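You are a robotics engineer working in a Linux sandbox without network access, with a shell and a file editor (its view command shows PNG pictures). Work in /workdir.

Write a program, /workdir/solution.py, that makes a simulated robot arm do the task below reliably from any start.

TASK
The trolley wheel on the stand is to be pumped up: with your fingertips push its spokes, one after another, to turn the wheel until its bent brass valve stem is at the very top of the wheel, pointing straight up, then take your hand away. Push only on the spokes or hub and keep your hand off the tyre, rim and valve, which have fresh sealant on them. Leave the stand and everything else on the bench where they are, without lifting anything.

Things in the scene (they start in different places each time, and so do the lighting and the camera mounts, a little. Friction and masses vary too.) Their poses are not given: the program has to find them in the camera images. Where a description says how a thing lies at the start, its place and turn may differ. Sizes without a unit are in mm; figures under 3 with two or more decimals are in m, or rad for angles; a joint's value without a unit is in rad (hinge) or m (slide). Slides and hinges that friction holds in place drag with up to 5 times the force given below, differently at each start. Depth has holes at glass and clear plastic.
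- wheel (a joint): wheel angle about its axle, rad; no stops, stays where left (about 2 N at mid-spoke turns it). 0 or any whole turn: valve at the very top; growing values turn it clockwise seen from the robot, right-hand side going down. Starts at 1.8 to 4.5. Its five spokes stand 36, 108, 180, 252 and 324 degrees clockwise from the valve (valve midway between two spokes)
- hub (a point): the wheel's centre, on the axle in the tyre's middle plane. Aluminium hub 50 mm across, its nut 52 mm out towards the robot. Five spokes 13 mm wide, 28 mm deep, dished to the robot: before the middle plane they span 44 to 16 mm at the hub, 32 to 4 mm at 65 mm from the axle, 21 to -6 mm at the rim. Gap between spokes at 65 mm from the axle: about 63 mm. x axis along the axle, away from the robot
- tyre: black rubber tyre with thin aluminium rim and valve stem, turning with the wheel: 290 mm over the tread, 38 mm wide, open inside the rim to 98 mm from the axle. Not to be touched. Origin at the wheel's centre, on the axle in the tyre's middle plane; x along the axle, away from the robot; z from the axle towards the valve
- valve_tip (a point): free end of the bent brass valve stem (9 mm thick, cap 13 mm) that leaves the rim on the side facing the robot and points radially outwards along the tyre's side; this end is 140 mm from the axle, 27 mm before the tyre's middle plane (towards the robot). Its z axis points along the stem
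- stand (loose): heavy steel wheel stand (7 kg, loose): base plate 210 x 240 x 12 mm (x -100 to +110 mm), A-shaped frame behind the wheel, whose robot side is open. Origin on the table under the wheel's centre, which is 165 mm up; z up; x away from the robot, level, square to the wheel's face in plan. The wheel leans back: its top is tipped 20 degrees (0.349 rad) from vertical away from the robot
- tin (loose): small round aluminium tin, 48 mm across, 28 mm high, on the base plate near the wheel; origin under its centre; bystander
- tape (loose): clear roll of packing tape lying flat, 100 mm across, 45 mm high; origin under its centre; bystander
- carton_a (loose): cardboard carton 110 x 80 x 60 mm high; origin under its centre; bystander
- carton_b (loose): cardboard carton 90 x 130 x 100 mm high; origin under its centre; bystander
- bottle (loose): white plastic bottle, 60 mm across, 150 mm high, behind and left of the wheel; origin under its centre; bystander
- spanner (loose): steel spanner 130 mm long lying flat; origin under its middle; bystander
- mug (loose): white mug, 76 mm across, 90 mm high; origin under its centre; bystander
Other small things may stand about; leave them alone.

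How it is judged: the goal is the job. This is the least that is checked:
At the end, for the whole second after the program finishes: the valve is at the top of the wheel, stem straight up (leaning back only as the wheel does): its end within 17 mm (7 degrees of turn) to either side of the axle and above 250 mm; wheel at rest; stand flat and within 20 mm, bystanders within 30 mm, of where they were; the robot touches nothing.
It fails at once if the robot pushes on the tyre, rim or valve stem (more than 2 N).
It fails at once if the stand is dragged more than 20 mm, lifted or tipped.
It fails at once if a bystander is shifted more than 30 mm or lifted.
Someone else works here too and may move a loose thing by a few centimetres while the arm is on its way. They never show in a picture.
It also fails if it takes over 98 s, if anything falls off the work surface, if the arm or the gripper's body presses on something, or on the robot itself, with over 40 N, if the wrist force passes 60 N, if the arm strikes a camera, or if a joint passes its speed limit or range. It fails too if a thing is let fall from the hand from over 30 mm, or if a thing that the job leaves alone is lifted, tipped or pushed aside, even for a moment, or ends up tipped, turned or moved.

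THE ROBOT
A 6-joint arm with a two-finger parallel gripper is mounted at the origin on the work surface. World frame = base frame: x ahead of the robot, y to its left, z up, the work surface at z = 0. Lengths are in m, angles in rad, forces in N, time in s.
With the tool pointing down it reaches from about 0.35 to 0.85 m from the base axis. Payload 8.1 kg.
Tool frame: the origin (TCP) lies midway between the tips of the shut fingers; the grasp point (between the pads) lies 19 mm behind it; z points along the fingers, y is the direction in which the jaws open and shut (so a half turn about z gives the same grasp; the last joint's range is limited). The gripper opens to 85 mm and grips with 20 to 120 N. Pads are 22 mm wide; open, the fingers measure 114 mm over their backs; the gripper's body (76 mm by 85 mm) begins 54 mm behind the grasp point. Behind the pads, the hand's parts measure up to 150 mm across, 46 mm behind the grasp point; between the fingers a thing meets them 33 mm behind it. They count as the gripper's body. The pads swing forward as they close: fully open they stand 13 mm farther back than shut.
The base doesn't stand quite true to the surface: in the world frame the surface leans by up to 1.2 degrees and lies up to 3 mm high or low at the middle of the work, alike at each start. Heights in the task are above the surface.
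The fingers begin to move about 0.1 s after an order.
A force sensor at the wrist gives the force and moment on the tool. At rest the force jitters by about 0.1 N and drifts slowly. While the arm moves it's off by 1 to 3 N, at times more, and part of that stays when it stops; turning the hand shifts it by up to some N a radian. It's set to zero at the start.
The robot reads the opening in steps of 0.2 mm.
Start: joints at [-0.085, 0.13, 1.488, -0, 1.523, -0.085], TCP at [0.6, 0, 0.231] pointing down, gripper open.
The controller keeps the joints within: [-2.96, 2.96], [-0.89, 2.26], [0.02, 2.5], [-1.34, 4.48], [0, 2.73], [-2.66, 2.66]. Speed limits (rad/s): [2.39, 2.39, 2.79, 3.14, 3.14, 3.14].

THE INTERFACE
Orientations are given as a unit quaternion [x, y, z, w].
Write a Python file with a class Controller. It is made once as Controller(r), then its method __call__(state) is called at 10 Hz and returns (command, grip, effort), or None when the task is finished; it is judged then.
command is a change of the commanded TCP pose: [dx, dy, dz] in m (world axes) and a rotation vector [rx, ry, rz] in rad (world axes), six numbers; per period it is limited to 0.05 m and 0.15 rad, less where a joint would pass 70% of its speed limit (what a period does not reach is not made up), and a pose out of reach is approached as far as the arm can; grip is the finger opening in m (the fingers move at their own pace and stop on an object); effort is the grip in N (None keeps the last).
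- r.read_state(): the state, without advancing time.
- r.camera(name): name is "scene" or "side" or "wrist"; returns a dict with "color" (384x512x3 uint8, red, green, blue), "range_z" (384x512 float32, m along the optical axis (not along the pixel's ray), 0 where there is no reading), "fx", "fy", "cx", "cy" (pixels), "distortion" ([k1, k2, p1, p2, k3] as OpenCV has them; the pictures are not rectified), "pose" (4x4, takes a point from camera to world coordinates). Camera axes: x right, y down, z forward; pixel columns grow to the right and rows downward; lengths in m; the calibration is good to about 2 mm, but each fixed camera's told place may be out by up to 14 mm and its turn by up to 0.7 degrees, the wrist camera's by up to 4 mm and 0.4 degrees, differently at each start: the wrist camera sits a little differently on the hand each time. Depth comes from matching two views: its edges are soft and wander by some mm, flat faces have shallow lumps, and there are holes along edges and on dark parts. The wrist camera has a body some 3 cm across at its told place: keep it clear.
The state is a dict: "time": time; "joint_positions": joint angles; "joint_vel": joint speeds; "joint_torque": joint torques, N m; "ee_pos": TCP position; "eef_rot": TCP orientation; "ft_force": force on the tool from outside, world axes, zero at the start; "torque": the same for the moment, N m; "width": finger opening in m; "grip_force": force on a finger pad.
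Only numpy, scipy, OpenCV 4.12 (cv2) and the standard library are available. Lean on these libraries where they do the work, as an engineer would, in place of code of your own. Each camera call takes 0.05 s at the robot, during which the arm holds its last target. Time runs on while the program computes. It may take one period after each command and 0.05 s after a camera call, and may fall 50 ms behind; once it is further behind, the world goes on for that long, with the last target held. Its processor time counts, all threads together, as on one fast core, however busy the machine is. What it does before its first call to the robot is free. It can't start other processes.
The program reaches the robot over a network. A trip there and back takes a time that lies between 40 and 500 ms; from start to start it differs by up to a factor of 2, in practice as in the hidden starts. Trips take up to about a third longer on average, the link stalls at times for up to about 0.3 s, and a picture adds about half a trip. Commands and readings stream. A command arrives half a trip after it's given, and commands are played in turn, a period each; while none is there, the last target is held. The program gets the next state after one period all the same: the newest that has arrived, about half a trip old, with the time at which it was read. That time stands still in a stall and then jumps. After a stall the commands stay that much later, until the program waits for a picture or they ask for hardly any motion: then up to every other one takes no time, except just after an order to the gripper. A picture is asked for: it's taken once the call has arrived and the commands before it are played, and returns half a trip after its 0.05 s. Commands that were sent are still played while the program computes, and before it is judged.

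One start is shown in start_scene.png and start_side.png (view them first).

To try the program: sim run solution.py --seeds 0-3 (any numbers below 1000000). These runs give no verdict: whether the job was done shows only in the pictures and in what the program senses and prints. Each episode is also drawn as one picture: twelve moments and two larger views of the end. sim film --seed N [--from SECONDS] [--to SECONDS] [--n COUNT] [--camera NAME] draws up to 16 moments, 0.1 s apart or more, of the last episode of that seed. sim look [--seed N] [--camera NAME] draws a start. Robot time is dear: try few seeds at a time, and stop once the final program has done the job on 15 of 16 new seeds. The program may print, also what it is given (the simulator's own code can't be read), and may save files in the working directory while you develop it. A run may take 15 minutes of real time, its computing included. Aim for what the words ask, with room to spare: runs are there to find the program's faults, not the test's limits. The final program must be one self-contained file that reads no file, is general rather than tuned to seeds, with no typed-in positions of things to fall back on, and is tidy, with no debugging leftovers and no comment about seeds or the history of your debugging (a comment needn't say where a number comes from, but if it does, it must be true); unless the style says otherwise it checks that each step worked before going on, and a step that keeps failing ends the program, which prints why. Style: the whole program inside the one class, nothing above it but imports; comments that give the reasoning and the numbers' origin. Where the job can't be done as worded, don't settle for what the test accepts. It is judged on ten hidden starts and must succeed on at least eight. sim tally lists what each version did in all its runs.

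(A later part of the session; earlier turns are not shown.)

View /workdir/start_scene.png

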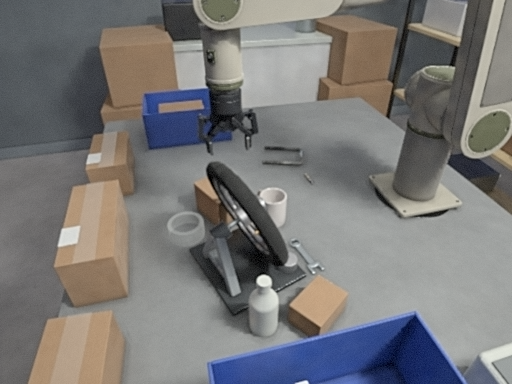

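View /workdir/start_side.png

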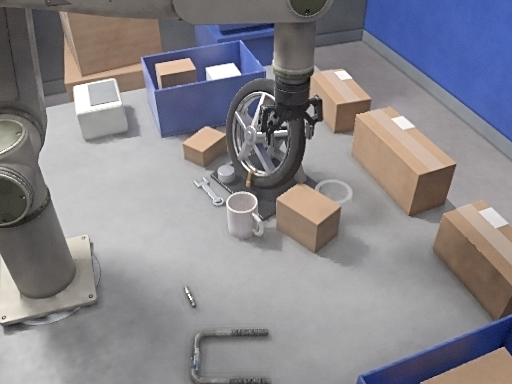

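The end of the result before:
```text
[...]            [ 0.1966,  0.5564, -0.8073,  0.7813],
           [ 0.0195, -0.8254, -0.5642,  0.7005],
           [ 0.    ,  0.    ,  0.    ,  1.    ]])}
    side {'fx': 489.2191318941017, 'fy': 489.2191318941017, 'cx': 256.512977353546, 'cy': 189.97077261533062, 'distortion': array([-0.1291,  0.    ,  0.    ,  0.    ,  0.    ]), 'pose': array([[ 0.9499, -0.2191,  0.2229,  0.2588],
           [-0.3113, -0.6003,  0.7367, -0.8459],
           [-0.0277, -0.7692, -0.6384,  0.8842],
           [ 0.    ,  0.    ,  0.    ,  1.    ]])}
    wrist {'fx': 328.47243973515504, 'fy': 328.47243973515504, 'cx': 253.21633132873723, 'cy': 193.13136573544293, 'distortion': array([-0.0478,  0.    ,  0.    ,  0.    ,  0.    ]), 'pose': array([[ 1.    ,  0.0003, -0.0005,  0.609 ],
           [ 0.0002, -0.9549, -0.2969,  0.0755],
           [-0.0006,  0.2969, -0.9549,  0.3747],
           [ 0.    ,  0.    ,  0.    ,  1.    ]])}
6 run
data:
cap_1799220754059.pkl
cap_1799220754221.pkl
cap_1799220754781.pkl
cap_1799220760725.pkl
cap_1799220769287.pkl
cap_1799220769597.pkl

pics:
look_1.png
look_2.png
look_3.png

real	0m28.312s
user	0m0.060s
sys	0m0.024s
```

```bash
cd /workdir; cat > dev/v.py <<'E'
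import pickle,glob,numpy as np,cv2
rows=[]
for f in sorted(glob.glob('data/cap_*.pkl')):
    d=pickle.load(open(f,'rb'))
    print(f,d['scene']['pose'][:3,3],d['st']['width'])
    rows.append(np.hstack([d[n]['color'][...,::-1] for n in('scene','side','wrist')]))
    z=[cv2.applyColorMap(np.clip(d[n]['range_z']/m*255,0,255).astype('u1'),cv2.COLORMAP_TURBO) for n,m in(('scene',1.5),('side',1.8),('wrist',.5))]
    rows.append(np.hstack(z))
cv2.imwrite('pics/a.png',np.vstack(rows[0:6:2]+rows[1:2]));cv2.imwrite('pics/b.png',np.vstack(rows[6::2]+rows[7:8]))
E
python3 dev/v.py
```

View /workdir/pics/a.png

View /workdir/pics/b.png

```text
data/cap_1799220754059.pkl [0.70978151 0.78934028 0.69555104] 0.08547
data/cap_1799220754221.pkl [0.690154   0.78774994 0.69458469] 0.08547
data/cap_1799220754781.pkl [0.70790122 0.77811685 0.70043891] 0.08547
data/cap_1799220760725.pkl [0.72039855 0.75499203 0.70733955] 0.08547
data/cap_1799220769287.pkl [0.73628436 0.78127555 0.70049199] 0.08547
data/cap_1799220769597.pkl [0.73244069 0.77755966 0.69627108] 0.08547
```

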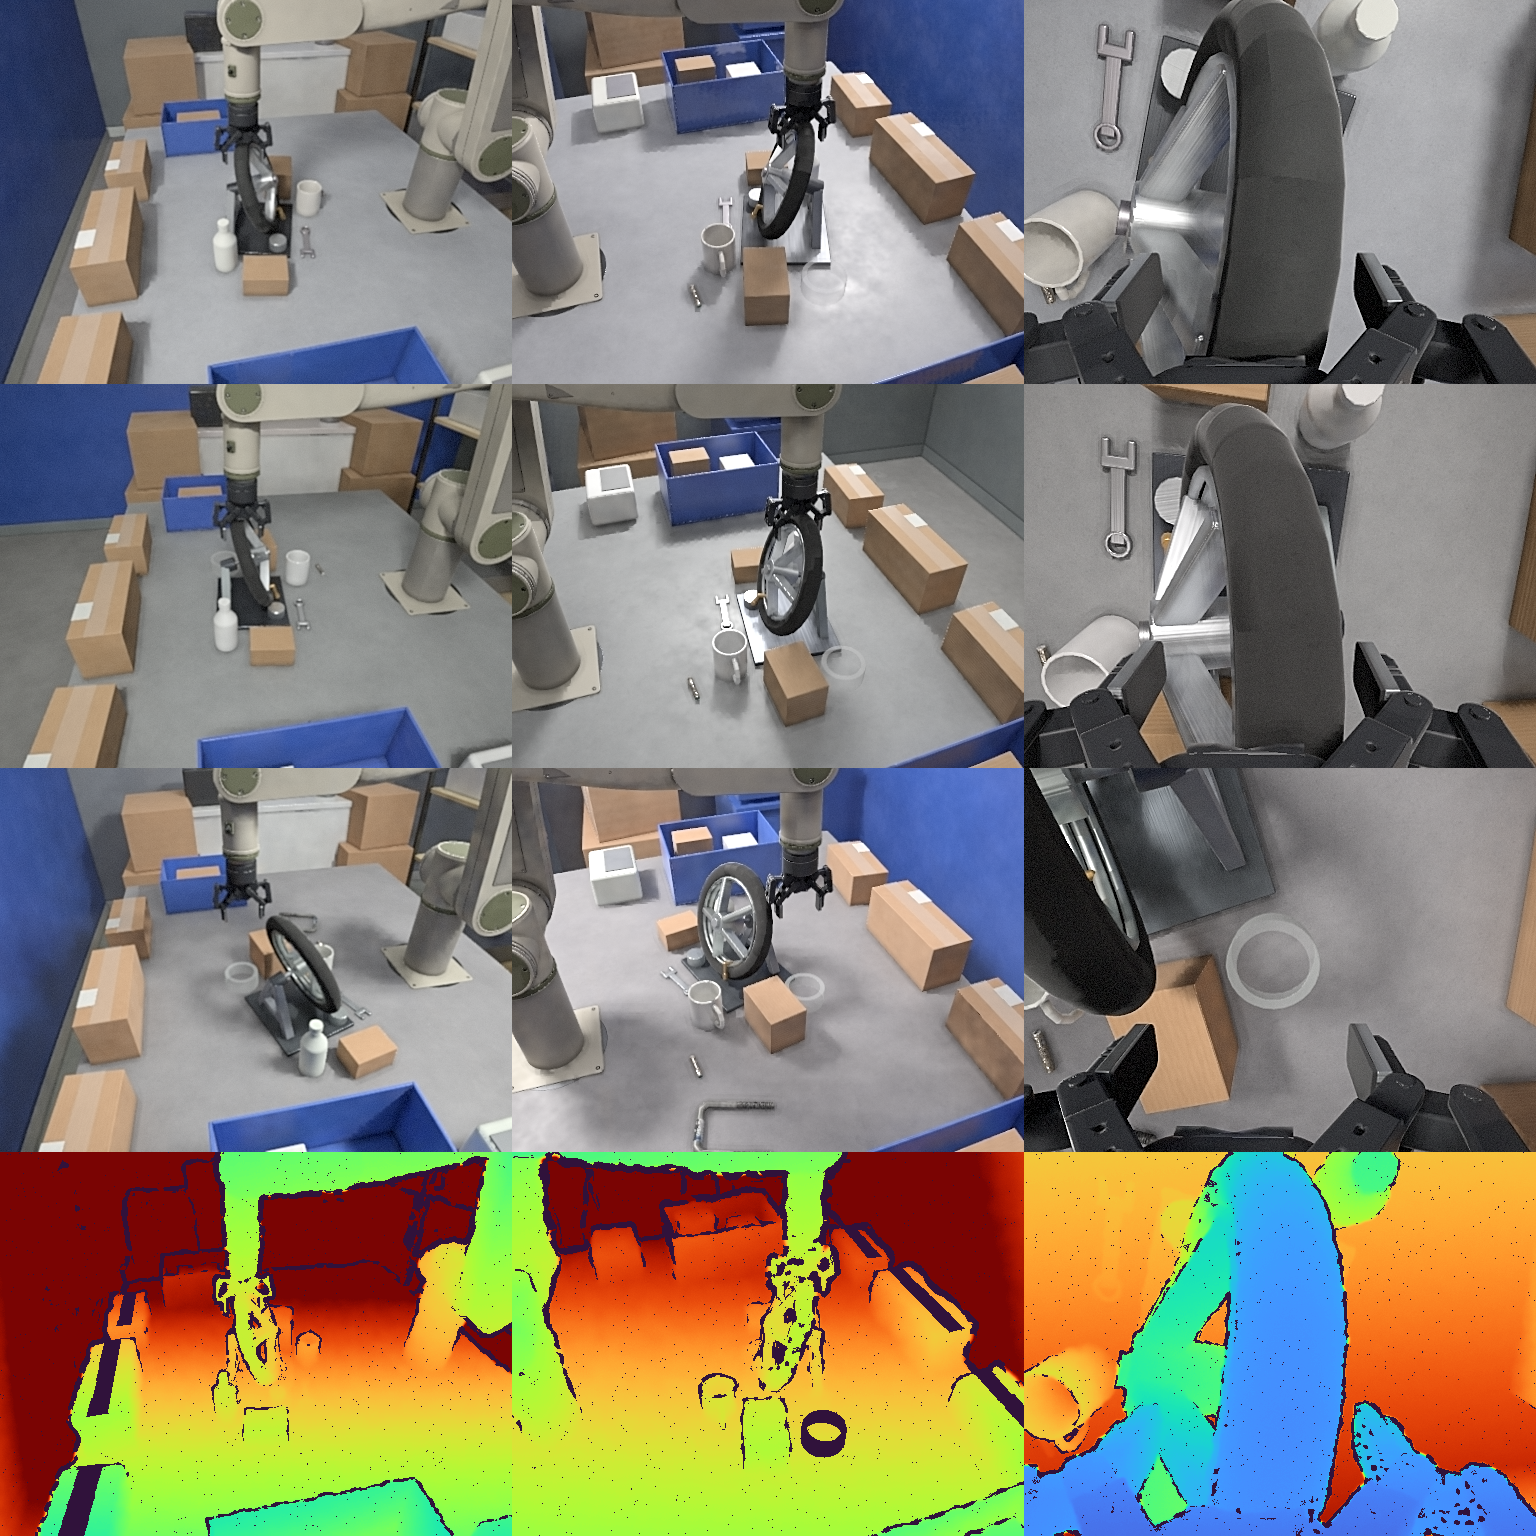

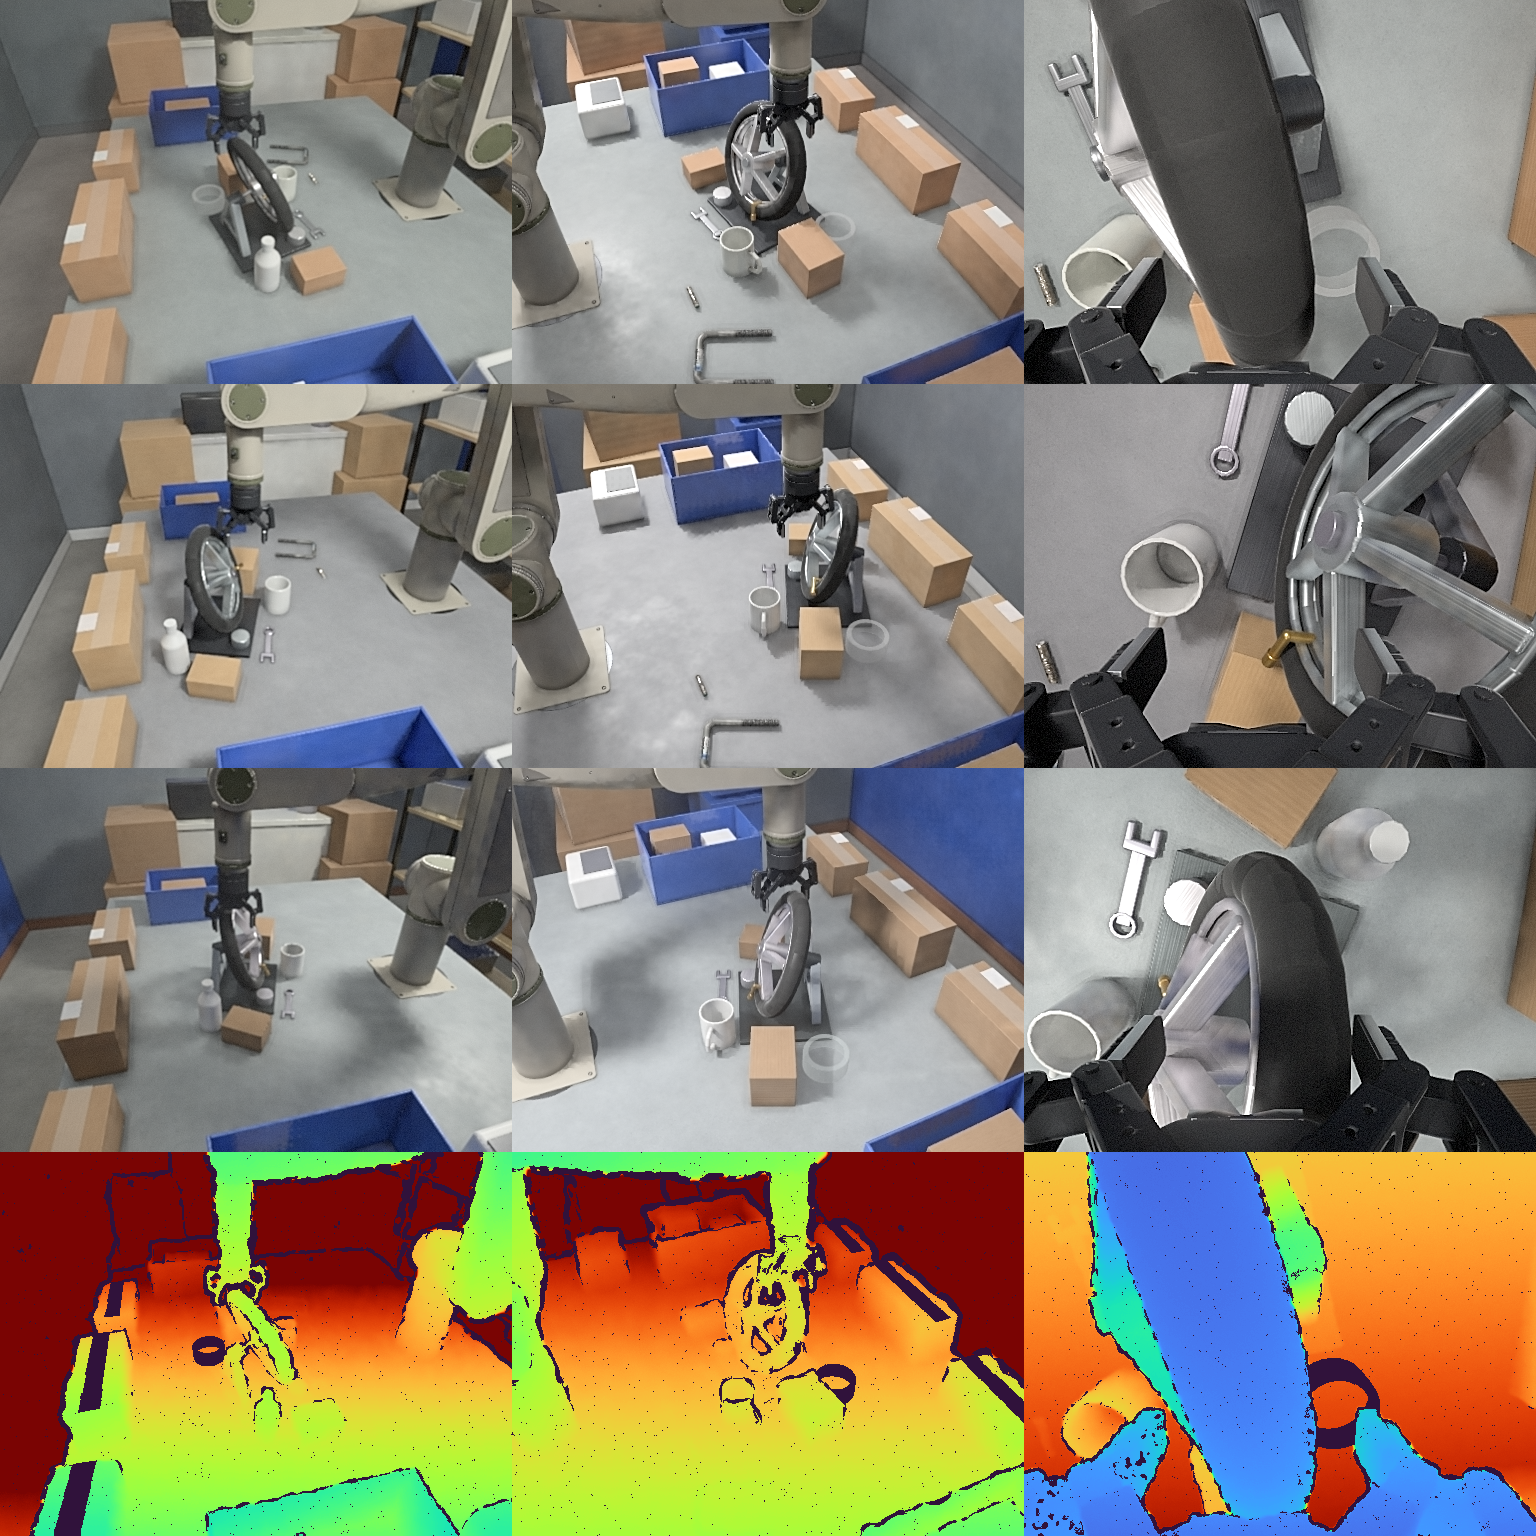

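```bash
cd /workdir; cat > dev/u.py <<'E'
import pickle,glob,numpy as np,cv2
from scipy.spatial.transform import Rotation as R
np.set_printoptions(precision=4,suppress=True,linewidth=160)
def cloud(c):
    K=np.array([[c['fx'],0,c['cx']],[0,c['fy'],c['cy']],[0,0,1]])
    v,u=np.mgrid[:384,:512]
    n=cv2.undistortPoints(np.c_[u.ravel(),v.ravel()].astype('f4')[:,None],K,c['distortion'])[:,0]
    z=c['range_z'].ravel(); P=np.c_[n*z[:,None],z]@c['pose'][:3,:3].T+c['pose'][:3,3]
    return P[z>0],c['color'].reshape(-1,3)[z>0]
def ortho(P,C,a,b,lo,hi,s=1000,sign=1):
    W,H=int((hi[0]-lo[0])*s),int((hi[1]-lo[1])*s)
    im=np.full((H,W,3),(90,40,0),'u1'); d=3-a-b
    o=np.argsort(sign*P[:,d]);P=P[o];C=C[o]
    u=((P[:,a]-lo[0])*s).astype(int);v=H-1-((P[:,b]-lo[1])*s).astype(int)
    k=(u>=0)&(u<W)&(v>=0)&(v<H); im[v[k],u[k]]=C[k][:,::-1]
    return im
E
cat > dev/v2.py <<'E'
from u import *
ims=[]
for f in sorted(glob.glob('data/cap_*.pkl')):
    d=pickle.load(open(f,'rb'))
    Ps=[];Cs=[]
    for n,col in zip(('scene','side','wrist'),((255,80,80),(80,255,80),(255,255,255))):
        P,C=cloud(d[n]);k=(P[:,2]<.45)&(P[:,2]>.02)&(abs(P[:,0]-.6)<.2)&(abs(P[:,1]-.1)<.25);Ps.append(P[k]);Cs.append(np.tile(np.array(col,'u1'),(k.sum(),1)))
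    P=np.vstack(Ps);C=np.vstack(Cs)
    ims.append(np.hstack([ortho(P,C,0,1,(.4,-.12),(.8,.33)),ortho(P,C,1,2,(-.12,0),(.33,.45))[:450]]))
cv2.imwrite('pics/a.png',np.vstack([np.hstack(ims[i:i+2]) for i in(0,2,4)]))
E
python3 dev/v2.py
```

View /workdir/pics/a.png

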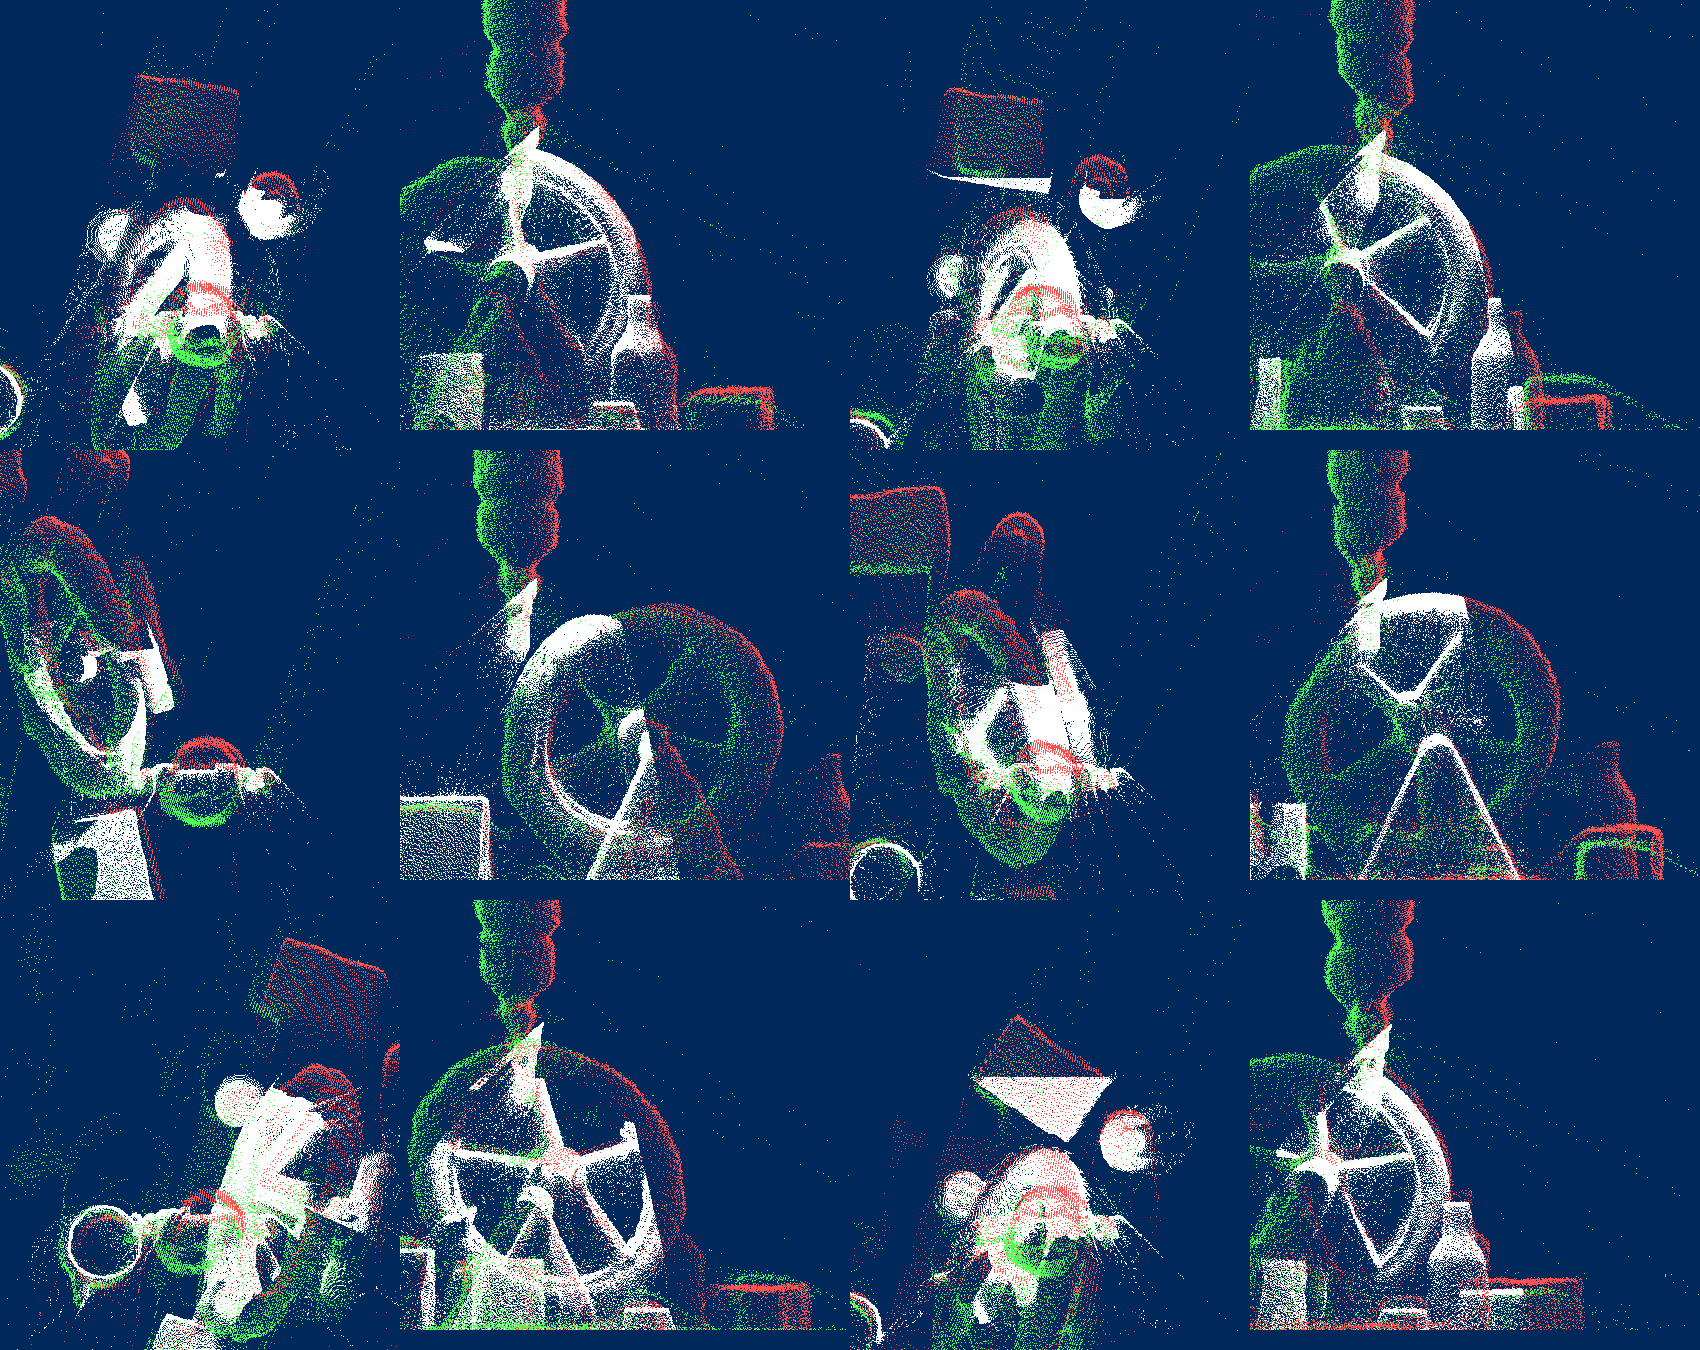

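```bash
cd /workdir; cat >> dev/u.py <<'E'
from scipy.optimize import least_squares
def frame(yaw,lean=.349,roll=0): return R.from_euler('ZYX',[yaw,lean,roll]).as_matrix()
def tyre(Q,rc=.014):
    a=np.abs(np.hypot(Q[...,1],Q[...,2])-.1235)-(.0215-rc); b=np.abs(Q[...,0])-(.019-rc)
    return np.hypot(np.maximum(a,0),np.maximum(b,0))+np.minimum(np.maximum(a,b),0)-rc
def coarse(P,tcp):
    r=np.hypot(P[:,0],P[:,1])
    k=(P[:,2]>.16)&(P[:,2]<.32)&(r>.3)&(r<.9)&(abs(P[:,1])<.45)&(P[:,0]>0)
    k&=~((abs(P[:,0]-tcp[0])<.08)&(abs(P[:,1]-tcp[1])<.03)&(P[:,2]>tcp[2]))
    P=P[k];_,i=np.unique(np.round(P/.006).astype(int),axis=0,return_index=True);P=P[i]
    best=(0,)
    for yaw in np.arange(-1,1.01,.05):
        F=frame(yaw);Q=P@F
        ds=np.arange(Q[:,0].min(),Q[:,0].max(),.005)
        d=ds[(abs(Q[:,0]-ds[:,None])<.022).sum(1).argmax()]
        ys=np.arange(Q[:,1].min(),Q[:,1].max(),.008)
        C=np.c_[np.full(len(ys),d),ys,np.full(len(ys),(.165-d*F[2,0])/F[2,2])]
        s=(abs(tyre(Q[None]-C[:,None]))<.007).sum(1)
        if s.max()>best[0]:best=(s.max(),yaw,F@C[s.argmax()])
    x=least_squares(lambda x:tyre((P-x[:3])@frame(x[3])),np.r_[best[2],best[1]],loss='cauchy',f_scale=.003).x
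    return x,best[0],len(P)
E
cat > dev/v3.py <<'E'
from u import *
import time
ims=[]
for f in sorted(glob.glob('data/cap_*.pkl')):
    d=pickle.load(open(f,'rb'))
    cl=[cloud(d[n]) for n in('scene','side','wrist')]
    t=time.time();x,s,n=coarse(np.vstack([c[0] for c in cl]),d['st']['ee_pos']);print(x,s,n,'az',np.arctan2(x[1],x[0]),time.time()-t)
    P,C=cl[2];Q=(P-x[:3])@frame(x[3]);Q=np.c_[Q[:,0],np.hypot(Q[:,1],Q[:,2]),Q[:,0]*0]
    ims.append(ortho(Q,C,0,1,(-.07,0),(.07,.16),s=2000))
    P=cl[2][0];T=(P-d['st']['ee_pos'])@R.from_quat(d['st']['eef_rot']).as_matrix()
    if '54781' in f: cv2.imwrite('pics/b.png',np.hstack([ortho(T,C,1,2,(-.09,-.1),(.09,.02),s=4000),ortho(T,C,0,2,(-.05,-.1),(.05,.02),s=4000)]))
cv2.imwrite('pics/a.png',np.hstack(ims))
E
python3 dev/v3.py
cat > dev/ex.py <<'E'
import numpy as np, pickle, time
from scipy.spatial.transform import Rotation as R
class Controller:
    def __init__(s,r):
        s.r=r;s.g=s.run();s.log=[];s.pics=[];s.grip=.085
    def __call__(s,st):
        s.st=st
        c=next(s.g,None)
        s.log.append((st,c))
        if c is None:
            pickle.dump((s.log,s.pics),open('/workdir/data/ex.pkl','wb'));return None
        return c,s.grip,20
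    def go(s,p,Rt,n):
        dp=(np.array(p)-s.p)/n;dr=(Rt*s.R.inv()).as_rotvec()/n
        for i in range(n): yield np.r_[dp,dr]
        s.p=np.array(p);s.R=Rt
        for i in range(8): yield np.zeros(6)
        print(s.st['time'],s.st['ee_pos']-s.p,(R.from_quat(s.st['eef_rot'])*Rt.inv()).as_rotvec(),s.st['joint_positions'].round(2),s.st['ft_force'].round(2))
    def snap(s):
        s.pics.append({'st':s.st,**{n:s.r.camera(n) for n in('wrist','side','scene')}})
    def run(s):
        s.p=s.st['ee_pos'].copy();s.R=R0=R.from_quat(s.st['eef_rot'])
        yield from s.go([.62,-.03,.40],R0,12)
        s.grip=0
        D=R.from_euler('z',-np.pi/2)*R0
        yield from s.go([.62,-.25,.40],R0,12); s.snap()
        yield from s.go([.62,-.25,.42],R.from_euler('x',.5)*R.from_euler('y',-.4)*D,20); s.snap()
        yield from s.go([.7,-.1,.5],R.from_euler('x',-.4)*R.from_euler('y',-.7)*D,15)
        yield from s.go([.45,.12,.40],R.from_euler('z',.4)*R.from_euler('y',-.2)*D,20); s.snap()
        yield from s.go([.40,.11,.33],R.from_euler('z',.4)*R.from_euler('y',-.45)*D,12); s.snap()
E
sim run dev/ex.py --seeds 1
```

View /workdir/pics/a.png

View /workdir/pics/b.png

```text
[ 0.5603 -0.0082  0.1551 -0.2455] 882 2846 az -0.01467805923325812 1.5038092136383057
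[ 0.5527 -0.0211  0.1529 -0.2036] 899 3175 az -0.03810483178245315 1.7330119609832764
[0.4765 0.1215 0.1555 0.3092] 1345 2969 az 0.24970546362585608 1.6207571029663086
[0.548  0.0518 0.1633 0.2803] 1010 2887 az 0.09425927247816329 1.5656630992889404
[ 0.6808  0.0258  0.165  -0.3677] 1068 3581 az 0.037880191165824494 1.5972857475280762
[ 0.5575 -0.0583  0.1547 -0.3151] 779 2881 az -0.10422686199283973 1.2628593444824219
seed 1: ran (20.02 s)
  peaks (forces smoothed over 0.04 s; joint_speed as a share of its limit): {'wrist_N': 12.51, 'joint_speed': 0.3}
  printed:
    1.8917 [ 0.00014532  0.00016804 -0.00028064] [0.00014064 0.00012295 0.00015236] [-0.13  0.19  1.12  0.    1.83 -0.13] [0.08 0.06 0.02]
    3.9 [ 0.00062866 -0.00084492  0.0010172 ] [-0.00012108 -0.00183649 -0.00118735] [-0.46  0.33  0.95 -0.    1.86 -0.46] [-0.01  0.28 -0.16]
    7.8833 [ 0.00072511 -0.00018381  0.00098779] [-0.00360638  0.00014651  0.00277317] [-0.79  0.2   1.19  0.64  1.75  1.  ] [-1.77  0.14 -0.73]
    11.4333 [ 4.27879014e-05 -1.21744331e-03  5.91311607e-04] [-0.00088772  0.00177584 -0.00179037] [-0.09 -0.24  1.55 -0.27  1.09  1.36] [-2.    0.33 -0.57]
    14.2333 [ 6.90381754e-04 -3.25330370e-05  7.16970516e-04] [-0.00103716 -0.0003628  -0.0009755 ] [ 0.1  -0.43  1.7   0.06  1.68  1.29] [-1.36  0.04 -0.2 ]
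    17.35 [0.00412429 0.00057507 0.00180018] [-0.00195105  0.00259198 -0.00076366] [-0.01 -0.89  2.15  0.17  1.47  1.18] [-1.48  0.03 -0.61]
seed 1 drawn, picture: /workdir/pics/film_7_1.png
1 run
```

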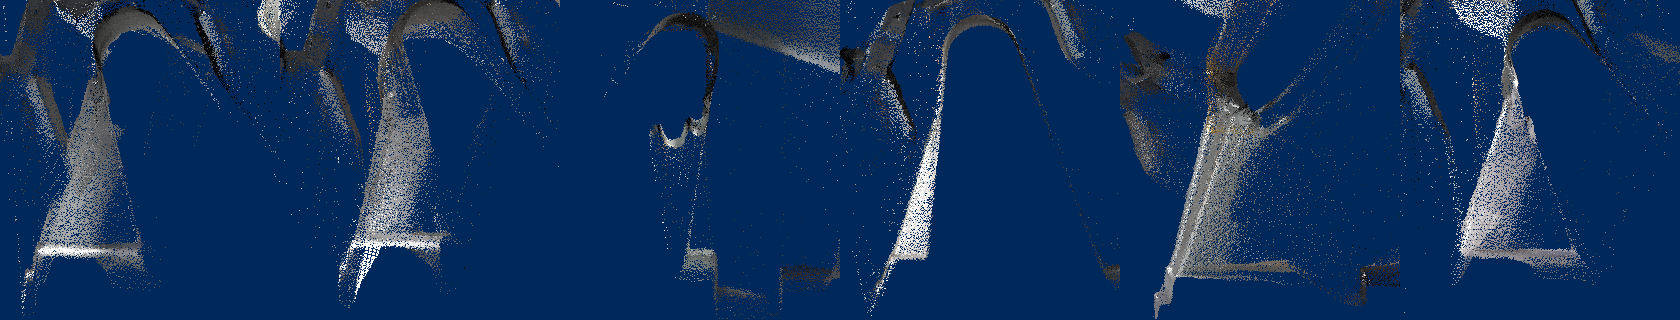

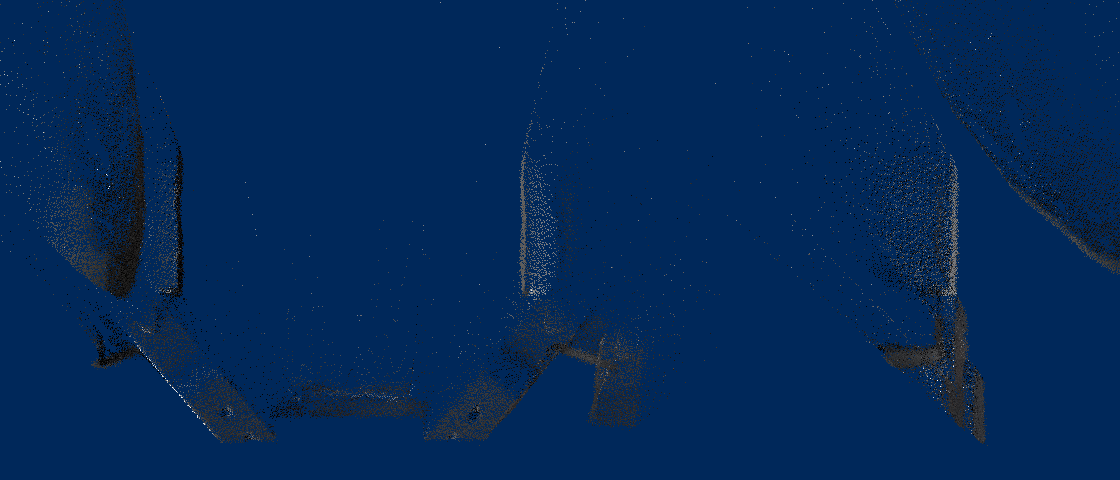

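```bash
cd /workdir; cat > dev/k.py <<'E'
from u import *
log,pics=pickle.load(open('data/ex.pkl','rb'))
q=np.array([s['joint_positions'] for s,c in log]);p=np.array([s['ee_pos'] for s,c in log]);Rr=R.from_quat([s['eef_rot'] for s,c in log])
for s,c in log:
    if np.linalg.norm(s['ft_force'])>3.:print(s['time'],s['ft_force'],s['ee_pos'])
def fk(q,x,ax='zyyzyz'):
    T=np.eye(3)[None].repeat(len(q),0);P=np.zeros((len(q),3))
    offs=[(0,0,0),(x[0],x[1],x[2]),(0,0,x[3]),(x[4],0,x[5]),(0,0,0),(x[6],x[7],x[8])]
    for i,a in enumerate(ax):
        P=P+T@np.array(offs[i],float);T=T@R.from_euler(a,q[:,i]).as_matrix()
    return P,T
P,T=fk(q,np.zeros(9));print((R.from_matrix(T).inv()*Rr).as_rotvec()[::20])
r=least_squares(lambda x:(fk(q,x)[0]-p).ravel(),np.zeros(9));print(r.x,abs(r.fun).max())
cv2.imwrite('pics/a.png',np.vstack([np.hstack([d[n]['color'][...,::-1] for n in('scene','side','wrist')]) for d in pics]))
print([d['st']['width'] for d in pics])
for s,c in log[:24]:print(s['time'],s['ee_pos'],s['ft_force'])
E
python3 dev/k.py
```

View /workdir/pics/a.png

```text
0.6583 [ 3.4    -2.9375  8.0638] [ 0.6093 -0.0132  0.3056]
1.4 [-4.4917 -0.7703  4.7161] [ 0.6209 -0.0306  0.4043]
2.1833 [-0.502   9.5305 -1.0982] [ 0.6201 -0.0299  0.3997]
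3.4 [-5.5963 -8.3064 -1.8439] [ 0.6201 -0.2543  0.4008]
7.0833 [ 2.5044 -2.0428  0.6794] [ 0.6205 -0.251   0.4182]
7.1667 [-3.6825 -4.9034  1.5303] [ 0.6206 -0.2511  0.4191]
7.375 [-8.7237 -0.112  -0.9141] [ 0.6204 -0.251   0.421 ]
9.525 [-3.4549  0.3369 -1.7612] [ 0.6286 -0.2361  0.4277]
9.725 [ -1.3225 -24.2354  -2.3433] [ 0.6382 -0.2177  0.44  ]
10.725 [-2.9671  1.024  -0.3097] [ 0.6912 -0.1177  0.4926]
10.8333 [-2.7568  2.0539  0.9147] [ 0.697  -0.1068  0.4984]
10.9333 [0.8115 7.7299 0.805 ] [ 0.7017 -0.0976  0.5026]
11.725 [ 6.0652 -8.3701  1.4616] [ 0.6991 -0.1007  0.5   ]
13.7417 [-3.0212 -0.3543 -1.1614] [0.448  0.1222 0.3999]
16.8167 [-5.3025  0.2817 -1.4896] [0.4043 0.1107 0.3358]
16.9083 [1.2158 3.0298 3.4254] [0.404  0.1106 0.3309]
[[-0.      0.      1.5708]
 [-0.      0.      1.5708]
 [-0.     -0.      1.5708]
 [ 0.      0.      1.5708]
 [-0.      0.      1.5708]
 [-0.      0.      1.5708]
 [ 0.      0.      1.5708]]
[-0.      0.0512  0.3181  0.3691  0.0616  0.5534 -0.      0.      0.3648] 4.996003610813204e-16
[0.0, 0.0, 0.0, 0.0]
0.0 [0.5994 0.0001 0.2302] [0. 0. 0.]
0.0 [0.5994 0.0001 0.2302] [0. 0. 0.]
0.075 [0.5995 0.0001 0.2303] [ 0.0703  0.0807 -0.1085]
0.2 [ 0.5997 -0.0017  0.2399] [-0.2006  0.2148 -0.3555]
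0.3 [ 0.6026 -0.0044  0.2561] [0.3288 0.1639 0.2741]
0.4 [ 0.6051 -0.0071  0.272 ] [ 0.3788 -0.1661  1.0214]
0.4833 [ 0.6067 -0.0089  0.2819] [ 0.3765  0.7996 -0.1309]
0.6 [ 0.6082 -0.0118  0.2978] [ 0.0827  0.417  -0.133 ]
0.6583 [ 0.6093 -0.0132  0.3056] [ 3.4    -2.9375  8.0638]
0.75 [ 0.61   -0.0145  0.3132] [ 0.5142  0.6118 -2.2969]
0.8667 [ 0.6118 -0.0175  0.3298] [-0.0798  0.2614 -0.6614]
1.0 [ 0.6142 -0.0209  0.349 ] [ 0.3425 -0.2487  0.7832]
1.0333 [ 0.6148 -0.0217  0.3537] [-0.4738 -0.4645  0.8081]
1.125 [ 0.6163 -0.024   0.3667] [-0.2236  0.0598 -0.3875]
1.2833 [ 0.619  -0.0279  0.3891] [-0.0942  0.5498 -0.0682]
1.4 [ 0.6209 -0.0306  0.4043] [-4.4917 -0.7703  4.7161]
1.45 [ 0.6213 -0.0306  0.4046] [0.5909 0.363  0.6904]
1.6 [ 0.6205 -0.03    0.4007] [-0.1242  0.5562 -0.7309]
1.7 [ 0.6203 -0.0299  0.3999] [-0.0141  0.0443 -0.129 ]
1.7833 [ 0.6202 -0.0298  0.3997] [0.03   0.0952 0.0196]
1.8917 [ 0.6201 -0.0298  0.3997] [0.0835 0.0589 0.0203]
2.0 [ 0.6201 -0.0298  0.3997] [0.065  0.0149 0.0496]
2.075 [ 0.6201 -0.0298  0.3997] [0.07   0.0513 0.0016]
2.1833 [ 0.6201 -0.0299  0.3997] [-0.502   9.5305 -1.0982]
```

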